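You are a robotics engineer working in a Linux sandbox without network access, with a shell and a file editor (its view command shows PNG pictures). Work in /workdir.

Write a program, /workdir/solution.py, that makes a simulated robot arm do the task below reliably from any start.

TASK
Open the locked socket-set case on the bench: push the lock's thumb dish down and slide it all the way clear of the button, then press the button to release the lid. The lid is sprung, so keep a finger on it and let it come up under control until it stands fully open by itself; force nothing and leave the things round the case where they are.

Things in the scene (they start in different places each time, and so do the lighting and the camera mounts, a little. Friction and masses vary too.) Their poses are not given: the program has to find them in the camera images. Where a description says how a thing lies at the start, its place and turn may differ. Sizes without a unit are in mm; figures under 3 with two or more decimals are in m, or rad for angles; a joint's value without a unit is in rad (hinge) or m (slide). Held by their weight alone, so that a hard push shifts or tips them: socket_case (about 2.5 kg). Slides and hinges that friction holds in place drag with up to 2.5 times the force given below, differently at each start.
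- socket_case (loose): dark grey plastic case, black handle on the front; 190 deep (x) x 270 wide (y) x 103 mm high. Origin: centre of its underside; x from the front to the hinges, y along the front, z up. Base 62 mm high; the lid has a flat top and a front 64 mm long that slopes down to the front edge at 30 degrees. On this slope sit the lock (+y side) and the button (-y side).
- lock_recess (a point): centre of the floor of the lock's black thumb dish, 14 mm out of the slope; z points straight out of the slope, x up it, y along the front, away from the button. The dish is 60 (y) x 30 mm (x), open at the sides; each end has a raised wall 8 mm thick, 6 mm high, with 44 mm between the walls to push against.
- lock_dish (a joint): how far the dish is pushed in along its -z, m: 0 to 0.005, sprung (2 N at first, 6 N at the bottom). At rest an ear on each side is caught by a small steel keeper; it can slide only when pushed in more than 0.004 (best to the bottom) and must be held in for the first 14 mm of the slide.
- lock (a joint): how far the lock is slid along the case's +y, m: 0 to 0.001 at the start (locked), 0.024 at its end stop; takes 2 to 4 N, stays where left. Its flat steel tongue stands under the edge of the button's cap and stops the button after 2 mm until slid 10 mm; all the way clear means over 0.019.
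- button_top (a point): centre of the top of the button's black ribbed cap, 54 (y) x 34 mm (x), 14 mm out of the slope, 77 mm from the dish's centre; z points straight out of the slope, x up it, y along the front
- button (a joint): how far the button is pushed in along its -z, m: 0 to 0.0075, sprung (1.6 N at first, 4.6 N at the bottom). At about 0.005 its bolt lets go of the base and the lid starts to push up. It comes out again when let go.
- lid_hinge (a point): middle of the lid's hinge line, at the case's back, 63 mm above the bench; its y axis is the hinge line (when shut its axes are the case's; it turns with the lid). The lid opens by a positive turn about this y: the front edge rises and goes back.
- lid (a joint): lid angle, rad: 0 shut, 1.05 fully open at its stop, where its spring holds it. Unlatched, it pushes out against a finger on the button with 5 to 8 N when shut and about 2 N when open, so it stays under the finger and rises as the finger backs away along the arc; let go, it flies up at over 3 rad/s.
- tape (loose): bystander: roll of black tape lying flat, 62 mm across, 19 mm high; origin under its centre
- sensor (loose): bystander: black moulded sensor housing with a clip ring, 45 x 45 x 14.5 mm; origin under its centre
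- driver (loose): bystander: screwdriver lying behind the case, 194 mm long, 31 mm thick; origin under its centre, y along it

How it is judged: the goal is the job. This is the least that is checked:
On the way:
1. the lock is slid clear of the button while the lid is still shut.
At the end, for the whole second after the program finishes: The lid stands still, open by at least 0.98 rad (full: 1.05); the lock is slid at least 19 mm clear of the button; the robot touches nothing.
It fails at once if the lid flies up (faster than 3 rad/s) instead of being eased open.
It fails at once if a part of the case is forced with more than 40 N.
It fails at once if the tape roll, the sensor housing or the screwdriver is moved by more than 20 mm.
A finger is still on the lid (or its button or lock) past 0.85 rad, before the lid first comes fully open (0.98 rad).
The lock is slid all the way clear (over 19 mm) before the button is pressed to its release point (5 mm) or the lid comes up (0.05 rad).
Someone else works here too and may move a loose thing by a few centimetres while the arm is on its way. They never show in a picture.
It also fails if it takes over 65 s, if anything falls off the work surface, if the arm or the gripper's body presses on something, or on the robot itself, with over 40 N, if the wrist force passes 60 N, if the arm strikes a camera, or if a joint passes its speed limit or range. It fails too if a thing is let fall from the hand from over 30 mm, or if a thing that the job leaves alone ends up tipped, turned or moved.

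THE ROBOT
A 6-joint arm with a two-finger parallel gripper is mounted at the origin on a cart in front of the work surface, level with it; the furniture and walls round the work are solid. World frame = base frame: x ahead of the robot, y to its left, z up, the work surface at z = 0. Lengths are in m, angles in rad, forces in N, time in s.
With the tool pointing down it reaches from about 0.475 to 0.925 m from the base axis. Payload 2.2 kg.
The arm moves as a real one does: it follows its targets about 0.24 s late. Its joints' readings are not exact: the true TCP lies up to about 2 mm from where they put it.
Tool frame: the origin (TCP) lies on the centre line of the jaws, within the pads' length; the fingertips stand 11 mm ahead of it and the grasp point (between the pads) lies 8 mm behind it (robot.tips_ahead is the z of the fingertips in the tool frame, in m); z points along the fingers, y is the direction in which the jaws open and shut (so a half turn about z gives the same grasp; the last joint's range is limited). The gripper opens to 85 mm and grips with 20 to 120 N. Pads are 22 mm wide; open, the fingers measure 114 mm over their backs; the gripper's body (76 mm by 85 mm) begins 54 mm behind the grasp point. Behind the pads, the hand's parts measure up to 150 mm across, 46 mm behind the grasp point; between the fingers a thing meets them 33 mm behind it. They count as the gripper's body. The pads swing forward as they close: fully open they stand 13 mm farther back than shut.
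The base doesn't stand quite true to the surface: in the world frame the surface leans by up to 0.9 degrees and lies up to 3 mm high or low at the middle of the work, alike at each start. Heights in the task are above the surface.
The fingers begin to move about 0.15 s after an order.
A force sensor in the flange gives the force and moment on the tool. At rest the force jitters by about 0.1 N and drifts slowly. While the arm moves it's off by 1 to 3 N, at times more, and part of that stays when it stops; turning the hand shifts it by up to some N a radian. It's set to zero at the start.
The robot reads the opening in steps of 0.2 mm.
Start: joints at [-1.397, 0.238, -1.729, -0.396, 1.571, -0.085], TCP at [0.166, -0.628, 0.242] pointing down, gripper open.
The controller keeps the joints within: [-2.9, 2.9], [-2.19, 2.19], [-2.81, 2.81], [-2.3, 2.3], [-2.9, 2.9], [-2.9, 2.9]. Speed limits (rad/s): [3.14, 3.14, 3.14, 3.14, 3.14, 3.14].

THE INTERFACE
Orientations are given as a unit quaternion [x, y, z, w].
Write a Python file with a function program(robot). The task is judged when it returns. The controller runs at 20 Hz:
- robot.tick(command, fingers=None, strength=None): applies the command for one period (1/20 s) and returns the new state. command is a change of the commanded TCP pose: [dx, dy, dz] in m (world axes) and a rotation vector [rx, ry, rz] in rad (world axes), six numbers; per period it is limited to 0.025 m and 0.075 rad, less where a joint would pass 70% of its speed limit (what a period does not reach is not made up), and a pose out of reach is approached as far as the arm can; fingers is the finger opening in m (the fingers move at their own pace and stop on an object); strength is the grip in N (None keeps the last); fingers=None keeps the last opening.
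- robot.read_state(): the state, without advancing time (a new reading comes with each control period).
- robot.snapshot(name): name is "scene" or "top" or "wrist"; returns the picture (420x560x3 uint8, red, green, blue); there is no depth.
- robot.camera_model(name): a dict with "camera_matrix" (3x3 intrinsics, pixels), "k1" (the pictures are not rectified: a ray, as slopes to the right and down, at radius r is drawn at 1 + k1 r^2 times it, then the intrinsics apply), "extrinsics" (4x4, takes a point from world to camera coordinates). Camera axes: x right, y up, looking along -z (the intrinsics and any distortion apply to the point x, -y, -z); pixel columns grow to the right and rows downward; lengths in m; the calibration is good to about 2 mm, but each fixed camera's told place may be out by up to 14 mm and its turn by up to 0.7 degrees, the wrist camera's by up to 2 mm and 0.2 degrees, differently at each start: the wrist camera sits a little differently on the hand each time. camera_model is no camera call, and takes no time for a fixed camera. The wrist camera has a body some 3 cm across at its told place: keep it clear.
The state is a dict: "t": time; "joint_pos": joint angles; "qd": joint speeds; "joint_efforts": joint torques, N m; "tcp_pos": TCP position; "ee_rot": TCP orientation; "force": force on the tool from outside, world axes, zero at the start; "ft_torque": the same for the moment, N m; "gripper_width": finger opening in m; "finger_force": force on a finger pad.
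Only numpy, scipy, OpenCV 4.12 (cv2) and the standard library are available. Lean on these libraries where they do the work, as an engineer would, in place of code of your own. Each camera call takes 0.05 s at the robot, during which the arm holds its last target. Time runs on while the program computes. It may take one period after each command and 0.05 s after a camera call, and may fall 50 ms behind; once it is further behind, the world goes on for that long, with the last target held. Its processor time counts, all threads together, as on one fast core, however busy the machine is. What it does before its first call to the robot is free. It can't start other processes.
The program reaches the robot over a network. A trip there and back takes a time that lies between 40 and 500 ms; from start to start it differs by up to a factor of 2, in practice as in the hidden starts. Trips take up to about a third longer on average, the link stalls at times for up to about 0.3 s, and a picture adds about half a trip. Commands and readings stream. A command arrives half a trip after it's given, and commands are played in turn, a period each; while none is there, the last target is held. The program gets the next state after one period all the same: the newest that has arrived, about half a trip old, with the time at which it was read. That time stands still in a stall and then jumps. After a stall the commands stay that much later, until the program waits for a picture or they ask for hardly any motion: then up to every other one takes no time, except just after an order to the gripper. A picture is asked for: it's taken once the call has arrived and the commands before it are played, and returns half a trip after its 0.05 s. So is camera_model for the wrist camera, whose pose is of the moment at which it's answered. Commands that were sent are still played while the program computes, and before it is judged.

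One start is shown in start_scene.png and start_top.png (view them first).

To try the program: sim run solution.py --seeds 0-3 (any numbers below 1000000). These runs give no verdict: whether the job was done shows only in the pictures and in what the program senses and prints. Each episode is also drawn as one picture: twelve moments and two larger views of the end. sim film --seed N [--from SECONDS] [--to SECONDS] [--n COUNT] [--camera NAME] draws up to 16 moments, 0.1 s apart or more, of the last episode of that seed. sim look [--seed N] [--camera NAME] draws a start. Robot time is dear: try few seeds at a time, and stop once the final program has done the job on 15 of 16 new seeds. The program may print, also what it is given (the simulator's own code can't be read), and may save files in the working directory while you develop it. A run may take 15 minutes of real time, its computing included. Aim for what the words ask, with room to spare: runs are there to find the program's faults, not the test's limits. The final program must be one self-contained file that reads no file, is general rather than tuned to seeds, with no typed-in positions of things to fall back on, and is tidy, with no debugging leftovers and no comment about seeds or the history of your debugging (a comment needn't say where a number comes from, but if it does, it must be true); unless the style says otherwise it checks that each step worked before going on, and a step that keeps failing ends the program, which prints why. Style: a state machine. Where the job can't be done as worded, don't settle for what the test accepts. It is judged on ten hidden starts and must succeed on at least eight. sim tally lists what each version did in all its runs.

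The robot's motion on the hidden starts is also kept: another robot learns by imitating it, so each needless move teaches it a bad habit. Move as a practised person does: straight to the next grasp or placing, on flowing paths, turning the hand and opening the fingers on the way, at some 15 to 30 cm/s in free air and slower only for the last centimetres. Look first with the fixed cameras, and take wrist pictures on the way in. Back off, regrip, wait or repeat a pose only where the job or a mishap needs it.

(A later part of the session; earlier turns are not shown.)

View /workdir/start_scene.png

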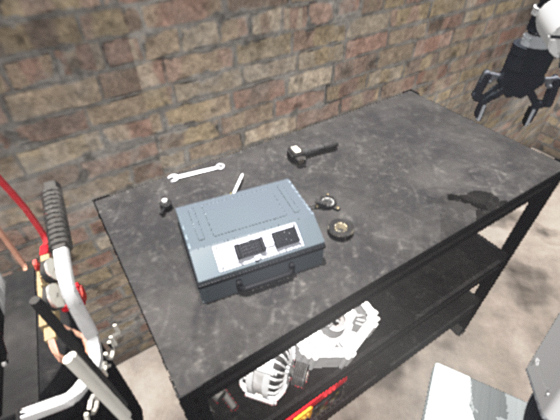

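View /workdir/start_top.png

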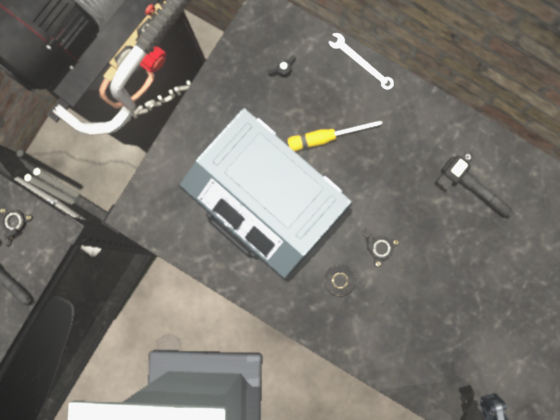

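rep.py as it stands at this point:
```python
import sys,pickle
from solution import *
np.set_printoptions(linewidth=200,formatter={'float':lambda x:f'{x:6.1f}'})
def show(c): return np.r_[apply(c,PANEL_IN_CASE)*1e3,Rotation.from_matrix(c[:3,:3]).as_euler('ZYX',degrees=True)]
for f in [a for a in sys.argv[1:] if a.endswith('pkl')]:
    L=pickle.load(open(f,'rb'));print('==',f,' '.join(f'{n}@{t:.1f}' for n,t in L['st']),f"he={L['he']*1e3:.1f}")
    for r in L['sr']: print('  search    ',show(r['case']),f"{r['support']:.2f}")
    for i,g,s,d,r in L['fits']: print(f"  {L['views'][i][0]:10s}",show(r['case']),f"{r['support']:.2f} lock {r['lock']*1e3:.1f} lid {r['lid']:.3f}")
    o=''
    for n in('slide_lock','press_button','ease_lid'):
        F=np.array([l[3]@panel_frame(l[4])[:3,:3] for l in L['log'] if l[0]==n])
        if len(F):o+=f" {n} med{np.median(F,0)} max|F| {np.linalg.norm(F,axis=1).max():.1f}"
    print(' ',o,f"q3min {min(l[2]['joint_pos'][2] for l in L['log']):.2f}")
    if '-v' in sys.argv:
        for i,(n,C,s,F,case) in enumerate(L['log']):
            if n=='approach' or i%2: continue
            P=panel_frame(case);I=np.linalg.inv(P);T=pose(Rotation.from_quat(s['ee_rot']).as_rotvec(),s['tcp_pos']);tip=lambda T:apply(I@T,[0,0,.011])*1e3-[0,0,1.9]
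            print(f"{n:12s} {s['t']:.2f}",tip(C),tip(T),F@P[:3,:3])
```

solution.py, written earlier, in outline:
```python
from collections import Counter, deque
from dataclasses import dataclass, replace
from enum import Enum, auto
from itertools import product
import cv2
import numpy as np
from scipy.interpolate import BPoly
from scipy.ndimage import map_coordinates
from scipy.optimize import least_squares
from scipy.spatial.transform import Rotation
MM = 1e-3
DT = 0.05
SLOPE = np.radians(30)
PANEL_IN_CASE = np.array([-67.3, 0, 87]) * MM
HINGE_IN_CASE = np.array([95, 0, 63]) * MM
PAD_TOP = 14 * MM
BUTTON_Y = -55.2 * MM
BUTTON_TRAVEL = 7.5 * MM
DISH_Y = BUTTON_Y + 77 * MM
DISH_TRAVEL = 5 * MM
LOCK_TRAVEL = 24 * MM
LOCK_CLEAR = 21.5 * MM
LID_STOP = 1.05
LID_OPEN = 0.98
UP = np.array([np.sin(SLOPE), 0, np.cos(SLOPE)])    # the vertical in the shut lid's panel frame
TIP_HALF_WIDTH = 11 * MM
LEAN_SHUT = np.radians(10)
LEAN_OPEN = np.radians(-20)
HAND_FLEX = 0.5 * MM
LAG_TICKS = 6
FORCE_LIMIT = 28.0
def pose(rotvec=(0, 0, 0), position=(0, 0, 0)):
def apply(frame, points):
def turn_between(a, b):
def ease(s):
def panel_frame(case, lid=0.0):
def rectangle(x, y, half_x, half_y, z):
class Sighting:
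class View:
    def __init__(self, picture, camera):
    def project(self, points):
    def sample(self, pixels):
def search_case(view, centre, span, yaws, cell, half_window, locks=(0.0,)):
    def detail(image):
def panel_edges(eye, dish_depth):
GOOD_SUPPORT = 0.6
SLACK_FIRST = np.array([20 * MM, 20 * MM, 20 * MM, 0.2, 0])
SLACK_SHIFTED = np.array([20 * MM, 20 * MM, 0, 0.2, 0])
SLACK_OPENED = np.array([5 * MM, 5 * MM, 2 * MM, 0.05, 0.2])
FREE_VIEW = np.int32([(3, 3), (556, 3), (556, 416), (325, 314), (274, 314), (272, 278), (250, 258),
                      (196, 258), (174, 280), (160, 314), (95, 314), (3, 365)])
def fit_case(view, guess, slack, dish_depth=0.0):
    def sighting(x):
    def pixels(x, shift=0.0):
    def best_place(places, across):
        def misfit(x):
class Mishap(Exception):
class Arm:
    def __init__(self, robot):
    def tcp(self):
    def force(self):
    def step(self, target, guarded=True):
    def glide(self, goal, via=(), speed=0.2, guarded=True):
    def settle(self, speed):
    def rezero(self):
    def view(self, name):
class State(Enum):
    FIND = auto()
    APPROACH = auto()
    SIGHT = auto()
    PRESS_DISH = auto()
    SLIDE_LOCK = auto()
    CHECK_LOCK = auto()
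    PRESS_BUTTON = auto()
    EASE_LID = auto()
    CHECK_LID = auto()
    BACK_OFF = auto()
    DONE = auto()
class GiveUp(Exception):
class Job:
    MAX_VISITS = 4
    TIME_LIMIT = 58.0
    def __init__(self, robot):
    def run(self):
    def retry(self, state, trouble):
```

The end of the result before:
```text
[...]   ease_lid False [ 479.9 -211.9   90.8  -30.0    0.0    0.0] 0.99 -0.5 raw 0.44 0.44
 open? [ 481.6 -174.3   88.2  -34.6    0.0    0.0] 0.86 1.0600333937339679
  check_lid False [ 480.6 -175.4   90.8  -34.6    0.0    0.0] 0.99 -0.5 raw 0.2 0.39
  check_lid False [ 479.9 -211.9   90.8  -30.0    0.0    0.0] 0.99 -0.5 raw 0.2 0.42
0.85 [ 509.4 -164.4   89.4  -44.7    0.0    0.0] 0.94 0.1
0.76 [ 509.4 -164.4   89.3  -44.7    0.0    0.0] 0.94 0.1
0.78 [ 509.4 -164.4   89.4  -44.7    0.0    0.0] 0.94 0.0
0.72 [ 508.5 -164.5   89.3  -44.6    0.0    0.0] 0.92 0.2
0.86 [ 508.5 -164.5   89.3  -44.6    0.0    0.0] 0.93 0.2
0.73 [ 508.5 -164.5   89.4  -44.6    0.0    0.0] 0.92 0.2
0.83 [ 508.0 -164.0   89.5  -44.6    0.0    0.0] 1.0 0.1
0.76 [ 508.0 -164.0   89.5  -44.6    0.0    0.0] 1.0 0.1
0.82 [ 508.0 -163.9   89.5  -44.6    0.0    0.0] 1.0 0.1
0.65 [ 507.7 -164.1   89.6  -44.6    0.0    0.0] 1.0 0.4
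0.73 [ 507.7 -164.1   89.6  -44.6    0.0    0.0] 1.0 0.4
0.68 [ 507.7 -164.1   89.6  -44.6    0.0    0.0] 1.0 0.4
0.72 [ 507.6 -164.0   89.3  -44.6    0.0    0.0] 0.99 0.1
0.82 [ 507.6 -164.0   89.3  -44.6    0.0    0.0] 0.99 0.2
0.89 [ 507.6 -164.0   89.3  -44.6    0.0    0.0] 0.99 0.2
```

```bash
cd /workdir; cat > t7.py <<'E'
from solution import *
import pickle,glob,cProfile,pstats
L=pickle.load(open(sorted(glob.glob('logs/*.pkl'))[0],'rb'));i,g,s,d,r=L['fits'][0];v=View(*L['views'][i][1:])
cProfile.run('for k in range(5): fit_case(v,Sighting(**g),SLACK_FIRST)','/tmp/p');pstats.Stats('/tmp/p').sort_stats('tottime').print_stats(6)
E
python3 t7.py | tail -14
```

```text
         97399 function calls (97261 primitive calls) in 0.587 seconds

   Ordered by: internal time
   List reduced from 245 to 6 due to restriction <6>

   ncalls  tottime  percall  cumtime  percall filename:lineno(function)
     2100    0.062    0.000    0.081    0.000 /workdir/solution.py:51(pose)
      695    0.047    0.000    0.080    0.000 /workdir/solution.py:100(project)
       20    0.035    0.002    0.035    0.002 {remap}
        5    0.033    0.007    0.586    0.117 /workdir/solution.py:181(fit_case)
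     1395    0.024    0.000    0.025    0.000 /workdir/solution.py:58(apply)
```

```bash
cd /workdir; sed -n '135,520p' solution.py; rm logs/*; cat solution.py wrap.py > dev.py; sim run dev.py --seeds 100-103; python3 rep.py logs/*.pkl
```

```text
        dish = rectangle(0, (DISH_Y + lock) / MM, 15, 30, 14)
        for corners, shade in [*faces, (dish, 0.1)]:
            rays = apply(panel, corners * MM) - view.eye
            flat = view.eye[:2] + rays[:, :2] * (level - view.eye[2]) / rays[:, 2:]
            cv2.fillConvexPoly(template, np.int32(((flat - centre) / cell + half) * 16), shade, shift=4)
        _, score, _, place = cv2.minMaxLoc(cv2.matchTemplate(ground, detail(template), cv2.TM_CCOEFF_NORMED))
        case[:2, 3] += offsets[np.add(place, half)]
        matches.append(Sighting(case, lock=lock, support=score))
    return max(matches, key=lambda match: match.support)


def panel_edges(eye, dish_depth):
    """Points on the outlines of plate, button and dish as seen from eye, all in the panel frame.

    Returns the points, their directions from dark to bright, and which of them move with the lock."""
    # In mm: centre y, half sizes, heights of the near and the far outline; then +1 if dark inside,
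    # and the axes across which the outline is used.
    outlines = [(0, (26, 89.7), (2, 2), -1, (0, 1)),
                (BUTTON_Y / MM, (16.7, 26.7), (11, 14), 1, (0, 1)),
                (DISH_Y / MM, (14.7, 29.7), np.subtract((10.2, 18.4), dish_depth / MM), 1, (1,))]
    points, normals = [], []
    for y, half, (near, far), polarity, axes in outlines:
        for axis in axes:
            for side in (-1, 1):
                edge = np.tile((0.0, y, 0.0), (14, 1))
                edge[:, axis] += side * half[axis]
                edge[:, 1 - axis] += np.linspace(-1, 1, len(edge)) * (half[1 - axis] - 4)
                edge[:, 2] = near if side * (eye[axis] / MM - edge[0, axis]) > 0 else far
                points.append(edge * MM)
                normals.append(np.tile(np.eye(3)[axis] * side * polarity, (len(edge), 1)))
    on_lock = np.concatenate([np.full(len(edge), i >= len(points) - 2) for i, edge in enumerate(points)])
    return np.vstack(points), np.vstack(normals), on_lock


GOOD_SUPPORT = 0.6

# How far fit_case may expect its guess to be out: the case's x, y, z and yaw, and the lid.
SLACK_FIRST = np.array([20 * MM, 20 * MM, 20 * MM, 0.2, 0])
SLACK_SHIFTED = np.array([20 * MM, 20 * MM, 0, 0.2, 0])
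SLACK_OPENED = np.array([5 * MM, 5 * MM, 2 * MM, 0.05, 0.2])

# The part of a wrist picture, in pixels, that the shut hand leaves free.
FREE_VIEW = np.int32([(3, 3), (556, 3), (556, 416), (325, 314), (274, 314), (272, 278), (250, 258),
                      (196, 258), (174, 280), (160, 314), (95, 314), (3, 365)])


def fit_case(view, guess, slack, dish_depth=0.0):
    """Fit the case's frame, lid and lock to the panel's edges in a wrist picture."""
    eye = apply(np.linalg.inv(panel_frame(guess.case, guess.lid)), view.eye)
    points, normals, on_lock = panel_edges(eye, dish_depth)
    slide = np.outer(on_lock, (0, 1, 0))
    smooth = cv2.GaussianBlur(view.grey, (0, 0), 0.8)

    def sighting(x):
        *move, yaw, lid = x[:-1] * slack
        return Sighting(guess.case @ pose((0, 0, yaw), move), guess.lid + lid, x[-1] * LOCK_TRAVEL)

    def pixels(x, shift=0.0):
        seen = sighting(x)
        return view.project(apply(panel_frame(seen.case, seen.lid), points + seen.lock * slide + shift))

    def best_place(places, across):
        """Which of several placings of some edge points has the most contrast across them."""
        contrast = view.sample(places + 3 * across) - view.sample(places - 3 * across)
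        return np.clip(contrast, 0, 120).sum(1).argmax()

    x = np.zeros(len(slack) + 1)
    for stage, reach in enumerate((10, 6, 3, 3)):
        start = pixels(x)
        across = pixels(x, normals * MM) - start
        across /= np.linalg.norm(across, axis=1, keepdims=True)
        if stage == 0:
            shifts = np.mgrid[-40:41:2, -40:41:2].reshape(2, -1).T
            start += shifts[best_place(start[~on_lock] + shifts[:, None], across[~on_lock])]
        elif stage == 1:
            locks = np.linspace(0, 1, 25)
            places = start + locks[:, None, None] * (pixels(x, LOCK_TRAVEL * slide) - start)
            best = best_place(places[:, on_lock], across[on_lock])
            start, x[-1] = places[best], locks[best]
        steps = np.arange(-reach, reach + 0.1, 0.25)
        probes = start[:, None] + steps[:, None] * across[:, None]
        profile = map_coordinates(smooth, (probes[..., 1], probes[..., 0]), order=1, mode="nearest")
        rise = profile[:, 6:] - profile[:, :-6]
        found = start + steps[3 + rise.argmax(1), None] * across
        visible = np.array([cv2.pointPolygonTest(FREE_VIEW, point, False) > 0 for point in start.tolist()])
        used = visible & (rise.max(1) > 15) & (~on_lock | (stage > 0))

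        def misfit(x):
            return ((pixels(x) - found) * across).sum(1)

        x = least_squares(lambda x: np.r_[misfit(x)[used], 0.5 * x[:-1], 1e-3 * x[-1]], x,
                          loss="cauchy" if stage else "soft_l1", f_scale=max(0.7, reach / 5),
                          ftol=1e-3, max_nfev=10).x
    agrees = used & (np.abs(misfit(x)) < 1.2)
    panel_support = agrees[~on_lock].sum() / max(visible[~on_lock].sum(), 50)
    return replace(sighting(x), support=min(panel_support, agrees[on_lock].sum() / 10))


# ---------------------------------------------------------------- arm

class Mishap(Exception):
    """A step failed its check in a way that calls for a fresh look."""


class Arm:
    """Streams absolute TCP targets, with the fingers shut, and keeps the latest reading."""

    def __init__(self, robot):
        self.robot = robot
        self.state = robot.read_state()
        self.fresh = True
        self.target = self.tcp
        self.forces = deque([self.state["force"]], maxlen=5)
        self.force_zero = np.zeros(3)

    @property
    def tcp(self):
        return pose(Rotation.from_quat(self.state["ee_rot"]).as_rotvec(), self.state["tcp_pos"])

    @property
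    def force(self):
        return np.mean(list(self.forces)[-2:], axis=0) - self.force_zero

    def step(self, target, guarded=True):
        before = self.state["t"]
        command = np.r_[target[:3, 3] - self.target[:3, 3], turn_between(self.target, target)]
        self.state = self.robot.tick(command, fingers=0.0)
        self.target = target
        self.fresh = self.state["t"] > before
        self.forces.append(self.state["force"])
        if guarded and np.linalg.norm(self.force) > FORCE_LIMIT:
            raise Mishap("the hand met too much resistance")

    def glide(self, goal, via=(), speed=0.2, guarded=True):
        """Move to goal along a Bezier curve drawn towards the via points, turning on the way."""
        start = self.target
        curve = BPoly(np.array([start[:3, 3], *via, goal[:3, 3]])[:, None], [0, 1])
        turn = turn_between(start, goal)
        length = np.linalg.norm(np.diff(curve(np.linspace(0, 1, 20)), axis=0), axis=1).sum()
        ticks = int(max(length / speed, np.linalg.norm(turn) / 0.7, 0.6) / DT)
        for s in ease(np.arange(1, ticks + 1) / ticks):
            target = pose(turn * s) @ start
            target[:3, 3] = curve(s)
            self.step(target, guarded)

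    def settle(self, speed):
        """Hold the target until the arm, which follows late, is slower than speed."""
        for _ in range(30):
            before = self.state
            self.step(self.target, guarded=False)
            moved = np.linalg.norm(self.state["tcp_pos"] - before["tcp_pos"])
            if moved < speed * min(self.state["t"] - before["t"], DT):
                return

    def rezero(self):
        """In free air, take the present pose as the commanded one and the present force as zero."""
        self.settle(3 * MM)
        self.target = self.tcp
        self.force_zero = np.mean(self.forces, axis=0)

    def view(self, name):
        return View(self.robot.snapshot(name), self.robot.camera_model(name))


# ---------------------------------------------------------------- the job

class State(Enum):
    FIND = auto()
    APPROACH = auto()
    SIGHT = auto()
    PRESS_DISH = auto()
    SLIDE_LOCK = auto()
    CHECK_LOCK = auto()
    PRESS_BUTTON = auto()
    EASE_LID = auto()
    CHECK_LID = auto()
    BACK_OFF = auto()
    DONE = auto()


class GiveUp(Exception):
    """The job cannot be finished."""


class Job:
    """One method per state; each returns the next state."""

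    MAX_VISITS = 4
    TIME_LIMIT = 58.0

    def __init__(self, robot):
        self.arm = Arm(robot)
        self.tips_ahead = robot.tips_ahead
        self.seen = None                # latest Sighting of the case
        self.aim = np.zeros(3)          # where the fingertips are sent, panel frame
        self.height_error = 0.0         # felt height of the panel less its seen height
        self.extra_depth = 0.0          # added to the button press after one that released nothing
        self.trouble = ""

    def run(self):
        state, visits = State.FIND, Counter()
        while state is not State.DONE:
            visits[state] += 1
            if visits[state] > self.MAX_VISITS:
                raise GiveUp(f"{state.name} keeps failing: {self.trouble}")
            if self.arm.state["t"] > self.TIME_LIMIT:
                raise GiveUp(f"out of time at {state.name}: {self.trouble}")
            try:
                state = getattr(self, state.name.lower())()
            except Mishap as mishap:
                state = self.retry(State.BACK_OFF, f"{state.name}: {mishap}")

    def retry(self, state, trouble):
        self.trouble = trouble
        print(f"{trouble}; going to {state.name}")
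        return state

    # Helpers

    def hand_pose(self, point, lid=0.0):
        """TCP pose with the fingertips over point (panel frame) and their lower edge at its height."""
        lean = np.interp(lid, (0, LID_STOP), (LEAN_SHUT, LEAN_OPEN))
        tips = np.add(point, (0, 0, TIP_HALF_WIDTH * abs(np.sin(lean))))
        return (panel_frame(self.seen.case, lid) @ pose((0, lean, 0), tips)
                @ pose((np.pi, 0, 0), (0, 0, self.tips_ahead)))

    def in_world(self, point):
        return self.hand_pose(point)[:3, 3]

    def fingertips(self):
        """Where the fingertips are over the shut lid, in the terms of hand_pose."""
        tips = apply(np.linalg.inv(panel_frame(self.seen.case)) @ self.arm.tcp, (0, 0, self.tips_ahead))
        return tips - (0, 0, TIP_HALF_WIDTH * np.sin(LEAN_SHUT))

    def force(self):
        """Force on the hand in the shut lid's panel axes."""
        return self.arm.force @ panel_frame(self.seen.case)[:3, :3]

    def next_press(self):
        return State.PRESS_BUTTON if self.seen.lock > LOCK_CLEAR else State.PRESS_DISH

    def search_nearby(self, view):
        """Search a wrist picture for the shut case round about its last known place."""
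        yaws = np.arctan2(self.seen.case[1, 0], self.seen.case[0, 0]) + np.radians(np.arange(-21, 22, 3))
        return search_case(view, panel_frame(self.seen.case)[:2, 3], 0.09, yaws,
                           cell=3 * MM, half_window=0.09, locks=(0.0, LOCK_TRAVEL))

    def seen_shut(self, view, dish_depth=0.0):
        """Whether a wrist picture shows the shut case, shifted or not. If so, the sighting is updated."""
        seen = fit_case(view, self.seen, SLACK_SHIFTED, dish_depth)
        if seen.support < GOOD_SUPPORT:
            match = self.search_nearby(view)
            match.case[2, 3] = self.seen.case[2, 3]
            seen = fit_case(view, match, SLACK_SHIFTED, dish_depth)
        if seen.support < GOOD_SUPPORT:
            return False
        self.seen = seen
        return True

    def viewpoint(self, height=65 * MM):
        return self.hand_pose((-10 * MM, DISH_Y, height))

    def raised(self, height):
        """TCP position with the fingertips lifted straight off the panel to at least height."""
        x, y, z = self.fingertips()
        return self.in_world((x, y, max(z, height)))

    def come_over(self, y):
        """Glide in, clear of the dish's walls and at last from above, until just over the pad at y."""
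        self.aim = np.array([3 * MM, y, PAD_TOP + self.height_error + 4 * MM])
        via = [self.in_world(self.aim + 25 * MM * UP)]
        if self.fingertips()[2] < 30 * MM:
            via.insert(0, self.raised(45 * MM))
        self.arm.glide(self.hand_pose(self.aim), via, speed=0.13)

    def bear_down(self, push, gain, floor):
        """One period of pressing with push newtons into the panel, sent no lower than floor.

        The hand presses vertically: a load square to the slope would shove the case along the bench."""
        if self.arm.fresh:
            shortfall = max(push - self.force()[2], -2.0)
            self.aim -= UP / UP[2] * min(gain * DT * shortfall, self.aim[2] - floor)
            self.aim[0] = max(self.aim[0], -4 * MM)
        self.arm.step(self.hand_pose(self.aim))

    # States

    def find(self):
        view = self.arm.view("top")
        middle = (view.eye + view.gaze * (PANEL_IN_CASE[2] - view.eye[2]) / view.gaze[2])[:2]
        facing_robot = np.arctan2(middle[1], middle[0]) + np.radians(np.arange(-90, 91, 5))
        self.seen = search_case(view, middle, 0.3, facing_robot, cell=6 * MM, half_window=0.15)
        if self.seen.support < 0.42:
            return self.retry(State.FIND, "the top camera shows no case")
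        return State.APPROACH

    def approach(self):
        goal = self.viewpoint()
        self.arm.glide(goal, [(self.arm.target[:3, 3] + goal[:3, 3]) / 2 + (0, 0, 0.03)], speed=0.21)
        return State.SIGHT

    def sight(self):
        self.arm.settle(20 * MM)
        view = self.arm.view("wrist")
        match = self.search_nearby(view)
        if match.support < 0.5:
            raise Mishap("the wrist camera does not show the shut case")
        seen = fit_case(view, match, SLACK_FIRST)
        self.arm.rezero()
        if seen.support < GOOD_SUPPORT:
            self.seen = match
            self.arm.glide(self.viewpoint())
            return self.retry(State.SIGHT, "the panel is only partly in view")
        self.seen = seen
        return self.next_press()

    def press_dish(self):
        self.come_over(DISH_Y + self.seen.lock + 10 * MM)
        bottom = PAD_TOP - DISH_TRAVEL
        first_touch = self.aim[2]
        for _ in range(80):
            self.bear_down(8.8, 1.4 * MM, floor=bottom - 8 * MM)
            height, normal = self.fingertips()[2], self.force()[2]
            if normal < 2.5:
                first_touch = height
            if normal > 7.5:
                break
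        else:
            raise Mishap("the dish is not under the fingers")
        if not -6.5 * MM < height - bottom < 2.5 * MM or first_touch - height < 2.7 * MM:
            raise Mishap("what is under the fingers does not give like the dish")
        self.height_error = height - bottom + HAND_FLEX
        return State.SLIDE_LOCK

    def slide_lock(self):
        goal = self.fingertips()[1] + LOCK_TRAVEL - 0.8 * MM - self.seen.lock
        under_way = deque([0.0], maxlen=LAG_TICKS)
        for _ in range(80):
            remaining, drag = goal - self.fingertips()[1], -self.force()[1]
            if remaining < 0.8 * MM or drag > 15.0:
                break
            advance = min(0.4 * (remaining - sum(under_way)), under_way[-1] + 0.3 * MM, 1.1 * MM)
            under_way.append(np.clip(advance, 0, max(goal + 10 * MM - self.aim[1], 0)))
            self.aim[1] += under_way[-1]
            # A stiff lock calls for a harder press, so that the bench holds the case.
            self.bear_down(np.clip(3.5 + 1.6 * drag, 9.5, 18.0), 0.8 * MM, floor=-4 * MM)
        return State.CHECK_LOCK

    def check_lock(self):
        sent_to = apply(panel_frame(self.seen.case), self.aim)
        if not self.seen_shut(self.arm.view("wrist"), DISH_TRAVEL):
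            raise Mishap("the lock cannot be made out")
        self.aim = apply(np.linalg.inv(panel_frame(self.seen.case)), sent_to)
        if self.seen.lock < LOCK_CLEAR:
            return self.retry(State.SLIDE_LOCK, f"the lock has slid only {self.seen.lock / MM:.1f} mm")
        return State.PRESS_BUTTON

    def press_button(self):
        """Always leads to EASE_LID: once the lid may be free, the only safe way out is along its arc."""
        self.come_over(BUTTON_Y)
        floor = PAD_TOP + self.height_error - BUTTON_TRAVEL - self.extra_depth
        for _ in range(40):
            self.bear_down(11.0, 1.6 * MM, floor)
            if self.aim[2] < floor + 0.1 * MM:
                break
        for _ in range(LAG_TICKS - 1):
            self.arm.step(self.arm.target, guarded=False)
        return State.EASE_LID

    def on_arc(self, lid, lift=0.0):
        """Hand pose on the button at a lid angle, raised by lift. The button comes out as the lid's push fades."""
        height = np.interp(lid, (0, 0.85), (self.aim[2], PAD_TOP + self.height_error - 1 * MM))
        target = self.hand_pose((*self.aim[:2], height), lid)
        target[2, 3] += lift
        return target

    def ease_lid(self):
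        start = self.arm.tcp[:3, 3]
        rise = np.cross(self.seen.case[:3, 1], start - apply(self.seen.case, HINGE_IN_CASE))
        rise /= np.linalg.norm(rise)
        pushes = []
        for t in np.arange(1, 73) * DT:
            lid = (LID_STOP + 0.04) * ease(t / 3.0)
            self.arm.step(self.on_arc(lid, lift=60 * MM * ease((t - 2.7) / 0.9)), guarded=False)
            if np.linalg.norm(self.arm.force) > FORCE_LIMIT:
                raise GiveUp("the lid resists on its way up")
seed 100: ran (14.93 s)
  peaks (forces smoothed over 0.04 s; joint_speed as a share of its limit): {'wrist_N': 14.4, 'joint_speed': 0.23}
  printed:
    Open: lid at 1.05 rad, lock slid 23.7 mm
    logs/003_2327_7688.pkl
seed 101: ran (14.39 s, 0.05 s of it while the program computed)
  peaks (forces smoothed over 0.04 s; joint_speed as a share of its limit): {'wrist_N': 16.74, 'joint_speed': 0.23}
  printed:
    Open: lid at 1.05 rad, lock slid 23.9 mm
    logs/001_2322_5951.pkl
seed 102: ran (14.92 s)
  peaks (forces smoothed over 0.04 s; joint_speed as a share of its limit): {'wrist_N': 14.85, 'joint_speed': 0.24}
  printed:
    Open: lid at 1.05 rad, lock slid 23.9 mm
    logs/000_2324_7496.pkl
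seed 103: ran (14.56 s, 0.05 s of it while the program computed)
  peaks (forces smoothed over 0.04 s; joint_speed as a share of its limit): {'wrist_N': 17.32, 'joint_speed': 0.23}
  printed:
    Open: lid at 1.06 rad, lock slid 23.8 mm
    logs/002_2326_3704.pkl
seed 100 drawn, picture: /workdir/pics/film_15_100.png
seed 101 drawn, picture: /workdir/pics/film_15_101.png
seed 102 drawn, picture: /workdir/pics/film_15_102.png
seed 103 drawn, picture: /workdir/pics/film_15_103.png
4 run
== logs/000_2324_7496.pkl find@0.0 approach@0.1 sight@3.1 press_dish@3.7 slide_lock@5.6 check_lock@7.2 press_button@7.4 ease_lid@9.4 check_lid@13.0 he=0.1
  search     [ 504.6 -126.7   87.0  -40.9    0.0    0.0] 0.69
  search     [ 489.6 -135.7   87.0  -37.9    0.0    0.0] 0.83
  sight      [ 491.1 -136.1   88.1  -39.2    0.0    0.0] 0.98 lock -0.2 lid 0.000
  check_lock [ 491.2 -135.7   88.1  -39.1    0.0    0.0] 0.89 lock 22.7 lid 0.000
  check_lid  [ 490.6 -135.1   85.6  -39.3    0.0    0.0] 0.92 lock 23.9 lid 1.051
   slide_lock med[   5.6   -3.7    9.6] max|F| 15.5 press_button med[   0.8    0.5    0.8] max|F| 12.4 ease_lid med[   1.5    0.6    2.5] max|F| 8.8 q3min -2.56
== logs/001_2322_5951.pkl find@0.0 approach@0.1 sight@2.3 press_dish@3.0 slide_lock@5.1 check_lock@6.7 press_button@6.9 ease_lid@8.8 check_lid@12.4 he=-2.1
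  search     [ 478.3 -314.4   87.0  -38.7    0.0    0.0] 0.68
  search     [ 472.3 -311.4   87.0  -35.7    0.0    0.0] 0.84
  sight      [ 471.8 -310.3   89.6  -36.0    0.0    0.0] 0.98 lock 0.4 lid 0.000
  check_lock [ 472.4 -309.8   89.6  -36.0    0.0    0.0] 0.95 lock 22.6 lid 0.000
  check_lid  [ 472.2 -309.9   88.4  -36.1    0.0    0.0] 1.00 lock 23.9 lid 1.054
   slide_lock med[   1.6   -2.1   12.4] max|F| 16.6 press_button med[   0.4    0.3    0.9] max|F| 10.0 ease_lid med[   1.5    0.4    2.3] max|F| 8.0 q3min -2.41
== logs/002_2326_3704.pkl find@0.0 approach@0.1 sight@2.5 press_dish@3.2 slide_lock@5.3 check_lock@6.8 press_button@7.0 ease_lid@9.0 check_lid@12.6 he=-1.3
  search     [ 465.8 -273.9   87.0  -41.7    0.0    0.0] 0.71
  search     [ 459.8 -297.9   87.0  -41.7    0.0    0.0] 0.88
  sight      [ 458.7 -296.9   89.0  -41.1    0.0    0.0] 0.96 lock -0.1 lid 0.000
  check_lock [ 459.1 -296.4   89.0  -41.1    0.0    0.0] 0.88 lock 22.6 lid 0.000
  check_lid  [ 458.6 -295.5   87.7  -41.4    0.0    0.0] 0.90 lock 23.8 lid 1.060
   slide_lock med[   1.5   -3.1   12.3] max|F| 17.4 press_button med[   0.2    0.3    1.2] max|F| 9.6 ease_lid med[   1.4    0.5    2.3] max|F| 7.9 q3min -2.48
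== logs/003_2327_7688.pkl find@0.0 approach@0.1 sight@3.0 press_dish@3.6 slide_lock@5.7 check_lock@7.3 press_button@7.5 ease_lid@9.4 check_lid@13.0 he=-1.7
  search     [ 524.9 -185.3   87.0  -46.4    0.0    0.0] 0.61
  search     [ 527.9 -164.3   87.0  -43.4    0.0    0.0] 0.83
  sight      [ 527.6 -165.3   88.7  -43.5    0.0    0.0] 1.00 lock 0.1 lid 0.000
  check_lock [ 527.4 -165.0   88.7  -43.4    0.0    0.0] 0.92 lock 22.7 lid 0.000
  check_lid  [ 527.9 -164.5   87.6  -43.7    0.0    0.0] 0.87 lock 23.7 lid 1.054
   slide_lock med[   3.4   -1.6   10.9] max|F| 14.2 press_button med[   0.9    0.6    0.4] max|F| 9.9 ease_lid med[   1.4    0.8    1.3] max|F| 7.3 q3min -2.45
```

```bash
cd /workdir; python3 - <<'E'
s=open('solution.py').read()
def r(a,b):
    global s
    assert a in s,a
    s=s.replace(a,b)
r('''-4 * MM)
        self.arm.step(self.hand_pose(self.aim))''','''-4 * MM)
        self.arm.step(self.hand_pose(self.aim), guarded=False)''')
r('''        sent_to = apply(panel_frame(self.seen.case), self.aim)
''','''        sent_to, before = apply(panel_frame(self.seen.case), self.aim), self.seen.lock
''')
r('''        if self.seen.lock < LOCK_CLEAR:
            return self.retry(State.SLIDE_LOCK, f"the lock has slid only {self.seen.lock / MM:.1f} mm")
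        return State.PRESS_BUTTON
''','''        if self.seen.lock > LOCK_CLEAR:
            return State.PRESS_BUTTON
        if self.seen.lock - before < 2 * MM:
            raise Mishap(f"the lock sticks at {self.seen.lock / MM:.1f} mm")
        return self.retry(State.SLIDE_LOCK, f"the lock has slid only {self.seen.lock / MM:.1f} mm")
''')
r('''"""Always leads to EASE_LID: once the lid may be free, the only safe way out is along its arc."""''','''"""EASE_LID checks the press: once the lid may be free, the only safe way out is along its arc."""''')
open('solution.py','w').write(s)
E
cat > t8.py <<'E'
from solution import *
import pickle,glob
for f in sorted(glob.glob('logs/*.pkl')):
    L=pickle.load(open(f,'rb'));E=[l for l in L['log'] if l[0]=='ease_lid'];c=E[0][4];h=apply(c,HINGE_IN_CASE);p0=E[0][2]['tcp_pos']
    rise=np.cross(c[:3,1],p0-h);rise/=np.linalg.norm(rise)
    P=np.array([l[2]['tcp_pos'] for l in E]);t=np.array([l[2]['t'] for l in E]);q=(P-h)@c[:3,:3];a=np.arctan2(q[:,2],-q[:,0])
    print('follow push',np.round([l[3]@rise for l in E if (l[2]['tcp_pos']-p0)@rise>.012][:4],1),'max rate',round(max((a[3:]-a[:-3])/np.maximum(t[3:]-t[:-3],.05)),2))
    A=[l for l in L['log']];P=np.array([l[2]['tcp_pos'] for l in A]);t=np.array([l[2]['t'] for l in A]);print(' peak speed',round(max(np.linalg.norm(P[3:]-P[:-3],axis=1)/np.maximum(t[3:]-t[:-3],.05)),2))
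E
python3 t8.py; sim run solution.py --seeds 200-207
```

```text
follow push [3.5 3.2 3.  3. ] max rate 0.62
 peak speed 0.32
follow push [3.5 3.7 4.1 4.6] max rate 0.63
 peak speed 0.32
follow push [4.1 3.9 4.  3.6] max rate 0.63
 peak speed 0.31
follow push [3.1 3.1 3.2 3.6] max rate 0.62
 peak speed 0.32
seed 200: ran (15.33 s, 0.07 s of it while the program computed)
  peaks (forces smoothed over 0.04 s; joint_speed as a share of its limit): {'wrist_N': 14.53, 'joint_speed': 0.23}
  printed:
    Open: lid at 1.05 rad, lock slid 24.0 mm
seed 201: ran (14.96 s, 0.05 s of it while the program computed)
  peaks (forces smoothed over 0.04 s; joint_speed as a share of its limit): {'wrist_N': 15.75, 'joint_speed': 0.23}
  printed:
    Open: lid at 1.05 rad, lock slid 23.9 mm
seed 202: ran (15.17 s, 0.07 s of it while the program computed)
  peaks (forces smoothed over 0.04 s; joint_speed as a share of its limit): {'wrist_N': 14.57, 'joint_speed': 0.22}
  printed:
    Open: lid at 1.05 rad, lock slid 23.8 mm
seed 203: ran (15.25 s, 0.07 s of it while the program computed)
  peaks (forces smoothed over 0.04 s; joint_speed as a share of its limit): {'wrist_N': 14.57, 'joint_speed': 0.24}
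  printed:
    Open: lid at 1.05 rad, lock slid 23.8 mm
seed 204: ran (15.12 s)
  peaks (forces smoothed over 0.04 s; joint_speed as a share of its limit): {'wrist_N': 15.28, 'joint_speed': 0.23}
  printed:
    Open: lid at 1.05 rad, lock slid 24.0 mm
seed 205: ran (15.57 s)
  peaks (forces smoothed over 0.04 s; joint_speed as a share of its limit): {'wrist_N': 15.18, 'joint_speed': 0.22}
  printed:
    Open: lid at 1.05 rad, lock slid 23.9 mm
seed 206: ran (14.73 s, 0.05 s of it while the program computed)
  peaks (forces smoothed over 0.04 s; joint_speed as a share of its limit): {'wrist_N': 13.81, 'joint_speed': 0.23}
  printed:
    Open: lid at 1.05 rad, lock slid 23.6 mm
seed 207: ran (14.78 s)
  peaks (forces smoothed over 0.04 s; joint_speed as a share of its limit): {'wrist_N': 14.95, 'joint_speed': 0.23}
  printed:
    Open: lid at 1.05 rad, lock slid 23.6 mm
seed 200 drawn, picture: /workdir/pics/film_23_200.png
seed 201 drawn, picture: /workdir/pics/film_23_201.png
seed 202 drawn, picture: /workdir/pics/film_23_202.png
seed 203 drawn, picture: /workdir/pics/film_23_203.png
seed 204 drawn, picture: /workdir/pics/film_23_204.png
seed 205 drawn, picture: /workdir/pics/film_23_205.png
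seed 206 drawn, picture: /workdir/pics/film_23_206.png
seed 207 drawn, picture: /workdir/pics/film_23_207.png
8 run
```

```bash
cd /workdir; sim run solution.py --seeds 208-215 | grep -v drawn; sim tally
python3 - <<'E'
import cv2,glob,numpy as np
o=[]
for s in range(200,216):
    I=cv2.imread(glob.glob(f'pics/film_*_{s}.png')[0])
    t=[I[70:200,70:230],I[450+30:450+160,70:230],I[450+30:450+160,370:530],I[450+70:450+200,970:1130]]
    t[1]=I[450+50:450+180,70:230];t[2]=I[450+50:450+180,370:530]
    r=np.hstack([cv2.resize(x,None,fx=1.4,fy=1.4,interpolation=cv2.INTER_CUBIC) for x in t]);r=np.uint8(255*(r/255)**.55);cv2.putText(r,str(s),(3,15),0,.5,(0,255,255));o.append(r)
cv2.imwrite('m.png',np.vstack([np.hstack(o[i:i+2]) for i in range(0,16,2)]))
E
```

View /workdir/m.png

```text
seed 208: ran (15.45 s)
  peaks (forces smoothed over 0.04 s; joint_speed as a share of its limit): {'wrist_N': 15.8, 'joint_speed': 0.23}
  printed:
    Open: lid at 1.05 rad, lock slid 23.5 mm
seed 209: ran (15.11 s)
  peaks (forces smoothed over 0.04 s; joint_speed as a share of its limit): {'wrist_N': 15.4, 'joint_speed': 0.23}
  printed:
    Open: lid at 1.05 rad, lock slid 23.8 mm
seed 210: ran (15.57 s)
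  peaks (forces smoothed over 0.04 s; joint_speed as a share of its limit): {'wrist_N': 17.71, 'joint_speed': 0.24}
  printed:
    Open: lid at 1.05 rad, lock slid 23.8 mm
seed 211: ran (15.2 s)
  peaks (forces smoothed over 0.04 s; joint_speed as a share of its limit): {'wrist_N': 16.61, 'joint_speed': 0.24}
  printed:
    Open: lid at 1.05 rad, lock slid 23.8 mm
seed 212: ran (15.32 s, 0.08 s of it while the program computed)
  peaks (forces smoothed over 0.04 s; joint_speed as a share of its limit): {'wrist_N': 16.16, 'joint_speed': 0.23}
  printed:
    Open: lid at 1.06 rad, lock slid 23.9 mm
seed 213: ran (14.98 s, 0.07 s of it while the program computed)
  peaks (forces smoothed over 0.04 s; joint_speed as a share of its limit): {'wrist_N': 15.25, 'joint_speed': 0.23}
  printed:
    Open: lid at 1.05 rad, lock slid 23.8 mm
seed 214: ran (14.62 s, 0.07 s of it while the program computed)
  peaks (forces smoothed over 0.04 s; joint_speed as a share of its limit): {'wrist_N': 16.1, 'joint_speed': 0.23}
  printed:
    Open: lid at 1.06 rad, lock slid 23.9 mm
seed 215: ran (15.31 s, 0.09 s of it while the program computed)
  peaks (forces smoothed over 0.04 s; joint_speed as a share of its limit): {'wrist_N': 15.43, 'joint_speed': 0.23}
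  printed:
    Open: lid at 1.05 rad, lock slid 24.0 mm
8 run
version 1, cap.py: 1 runs, on seeds 0; peak wrist force 0 N, highest fall 0 mm, largest shift of a thing to be left alone 0 mm
version 2, ex1.py: 1 runs, on seeds 0; peak wrist force 1 N, highest fall 0 mm, largest shift of a thing to be left alone 0 mm
version 3, ex2.py: 1 runs, on seeds 1; peak wrist force 15 N, highest fall 0 mm, largest shift of a thing to be left alone 19 mm
version 4, dev.py: 1 runs, on seeds 1; peak wrist force 13 N, highest fall 0 mm, largest shift of a thing to be left alone 10 mm
version 5, dev.py: 1 runs, on seeds 1; peak wrist force 17 N, highest fall 0 mm, largest shift of a thing to be left alone 2 mm
version 6, dev.py: 4 runs, on seeds 2-5; peak wrist force 17 N, highest fall 0 mm, largest shift of a thing to be left alone 0 mm
version 7, dev.py: 1 runs, on seeds 19; peak wrist force 16 N, highest fall 0 mm, largest shift of a thing to be left alone 0 mm
version 8, dev.py: 1 runs, on seeds 6; peak wrist force 17 N, highest fall 0 mm, largest shift of a thing to be left alone 6 mm
version 9, dev.py: 4 runs, on seeds 100-103; peak wrist force 17 N, highest fall 0 mm, largest shift of a thing to be left alone 0 mm
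version 10, solution.py as it stands: 16 runs, on seeds 200-215; peak wrist force 18 N, highest fall 0 mm, largest shift of a thing to be left alone 0 mm
```

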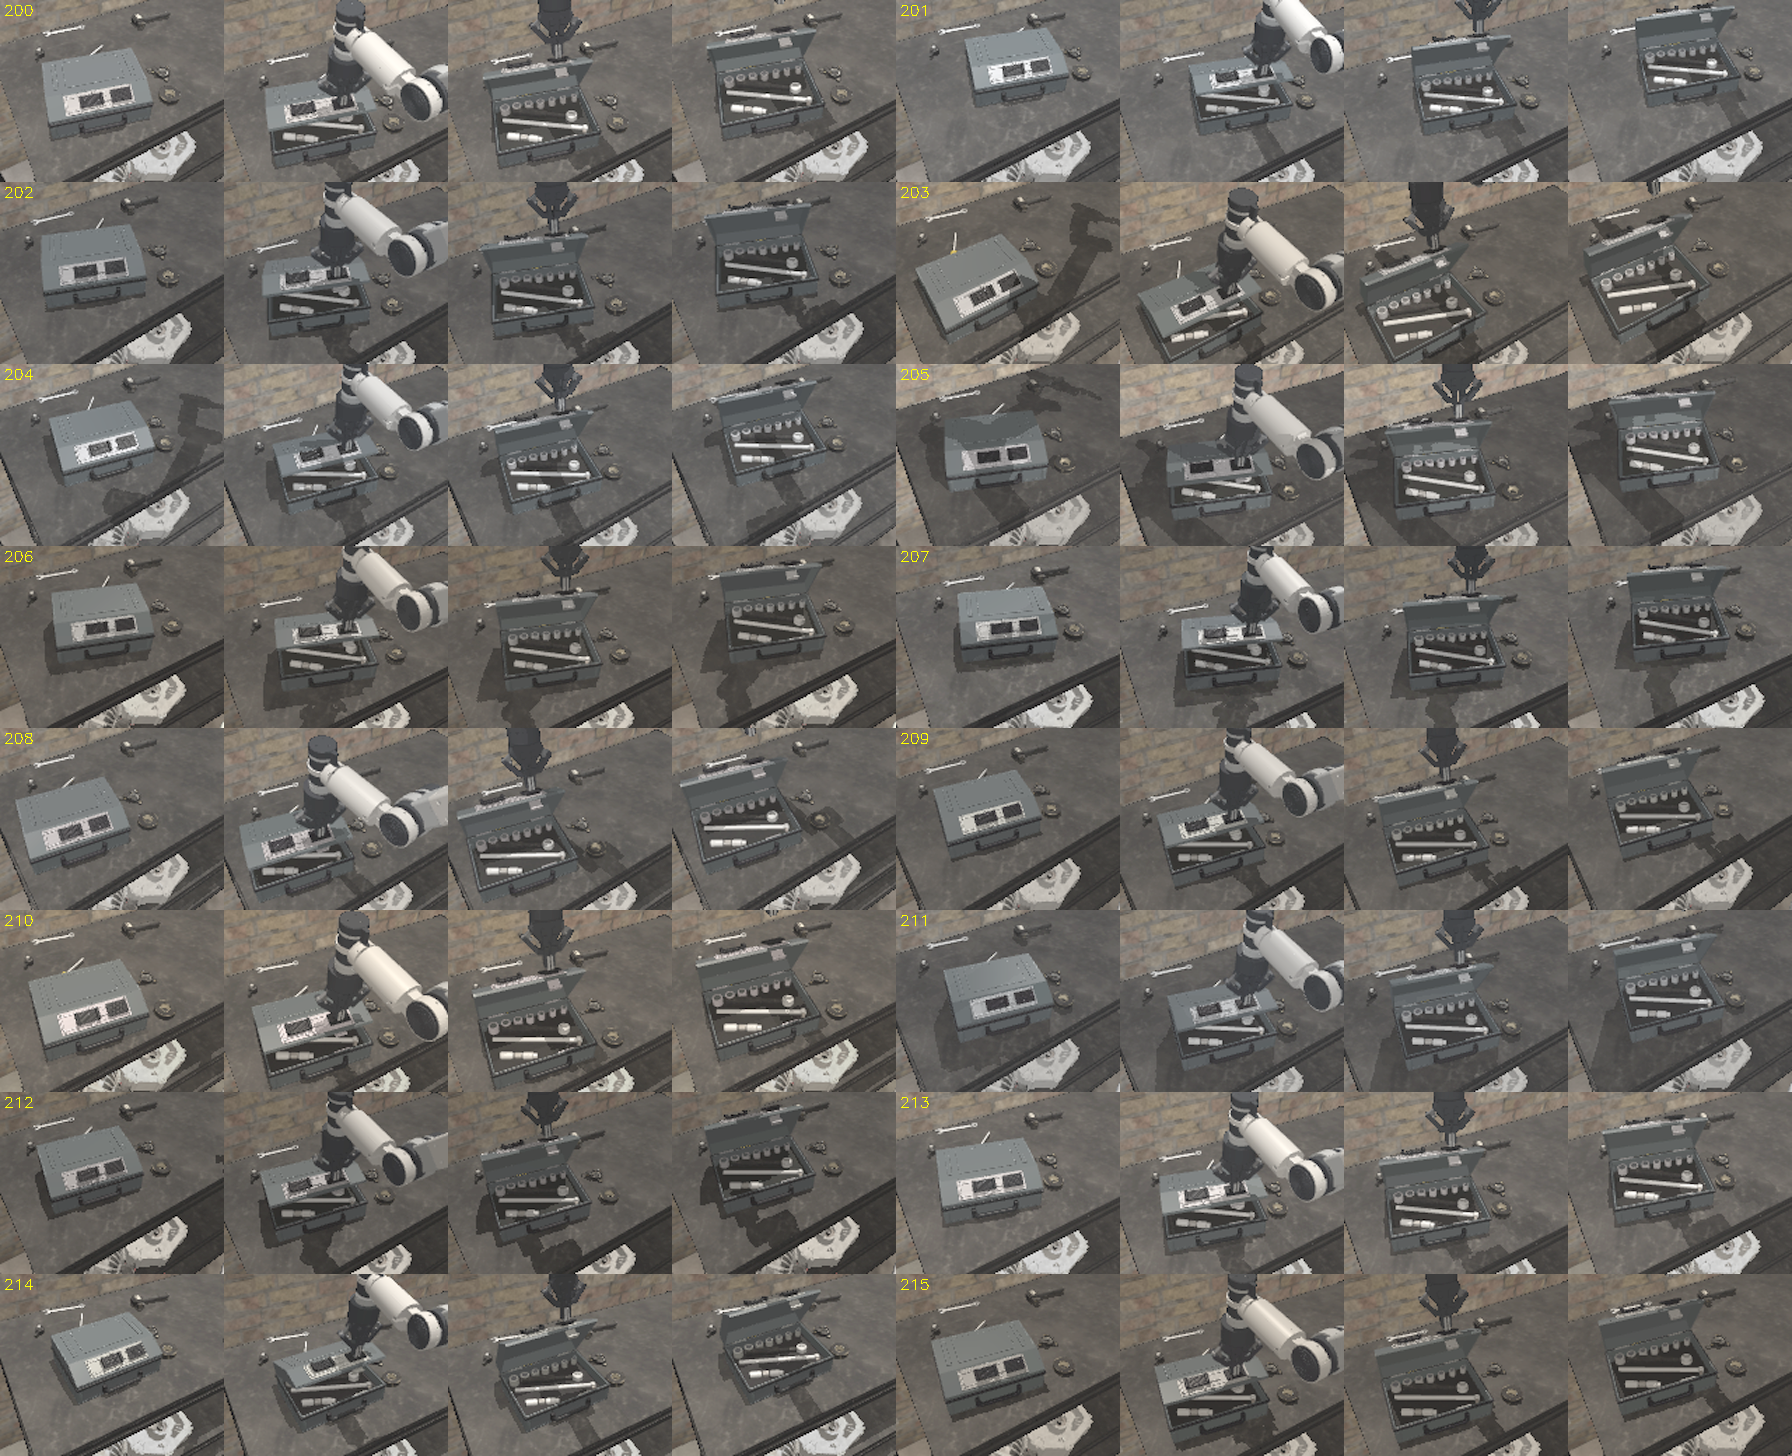

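```bash
cd /workdir; f=$(sim film --seed 210 --from 10.2 --to 13.9 --n 12 --camera wrist | sed 's/picture: //'); cp $f m.png; mkdir -p dev; mv an?.py t?.py ex?.py cap.py core.py kin.py lib0.py inj1.py wrap.py rep.py dev.py d logs dev/; tail -45 solution.py
```

View /workdir/m.png

```text
        target = self.hand_pose((*self.aim[:2], height), lid)
        target[2, 3] += lift
        return target

    def ease_lid(self):
        start = self.arm.tcp[:3, 3]
        rise = np.cross(self.seen.case[:3, 1], start - apply(self.seen.case, HINGE_IN_CASE))
        rise /= np.linalg.norm(rise)
        pushes = []
        for t in np.arange(1, 73) * DT:
            lid = (LID_STOP + 0.04) * ease(t / 3.0)
            self.arm.step(self.on_arc(lid, lift=60 * MM * ease((t - 2.7) / 0.9)), guarded=False)
            if np.linalg.norm(self.arm.force) > FORCE_LIMIT:
                raise GiveUp("the lid resists on its way up")
            if len(pushes) < 4 and (self.arm.tcp[:3, 3] - start) @ rise > 12 * MM:
                pushes.append(self.arm.force @ rise)
                if len(pushes) == 4 and np.mean(pushes) < 2.0:
                    self.arm.settle(10 * MM)
                    if self.seen_shut(self.arm.view("wrist")):
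                        self.extra_depth += 1.5 * MM
                        return self.retry(self.next_press(), "the lid did not come up")
        return State.CHECK_LID

    def check_lid(self):
        self.arm.settle(10 * MM)
        view = self.arm.view("wrist")
        seen = fit_case(view, replace(self.seen, lid=LID_STOP), SLACK_OPENED)
        if seen.support > GOOD_SUPPORT and seen.lid > LID_OPEN:
            print(f"Open: lid at {seen.lid:.2f} rad, lock slid {seen.lock / MM:.1f} mm")
            return State.DONE
        if self.seen_shut(view):
            self.extra_depth += 1.5 * MM
            return self.retry(State.APPROACH, "the lid has stayed shut")
        raise GiveUp("the lid is seen neither fully open nor shut")

    def back_off(self):
        self.arm.glide(self.viewpoint(100 * MM), [self.raised(70 * MM)], speed=0.12, guarded=False)
        return State.SIGHT


def program(robot):
    try:
        Job(robot).run()
    except GiveUp as reason:
        print(f"Stopped: {reason}")
```

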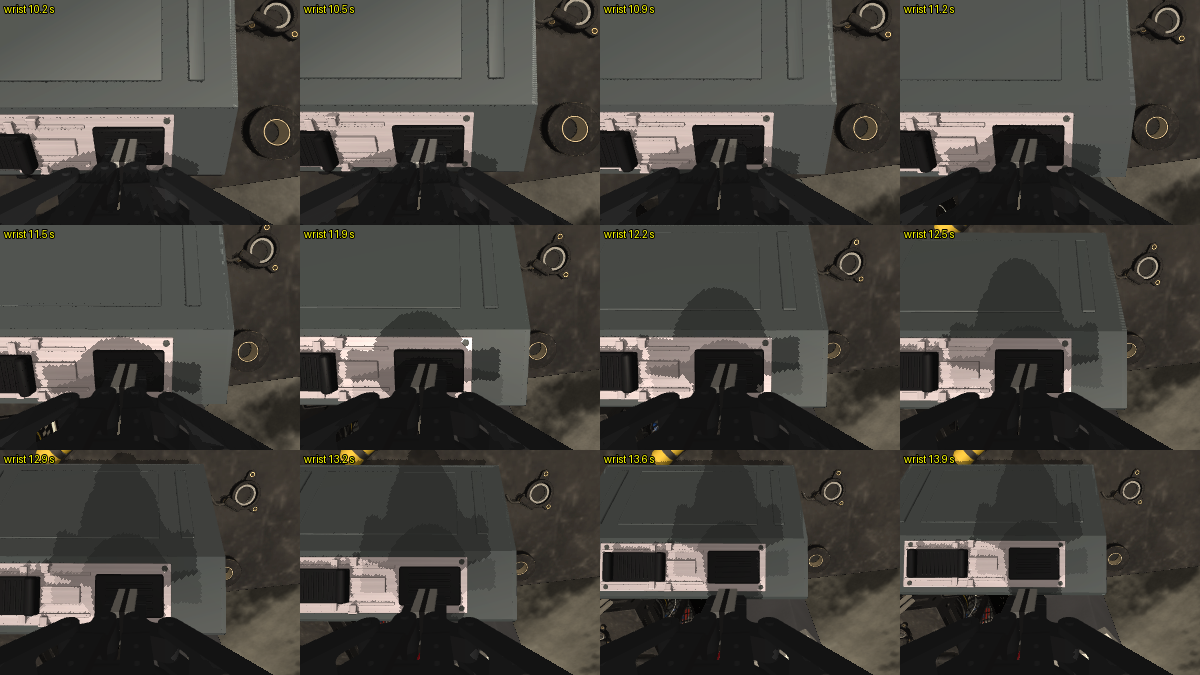

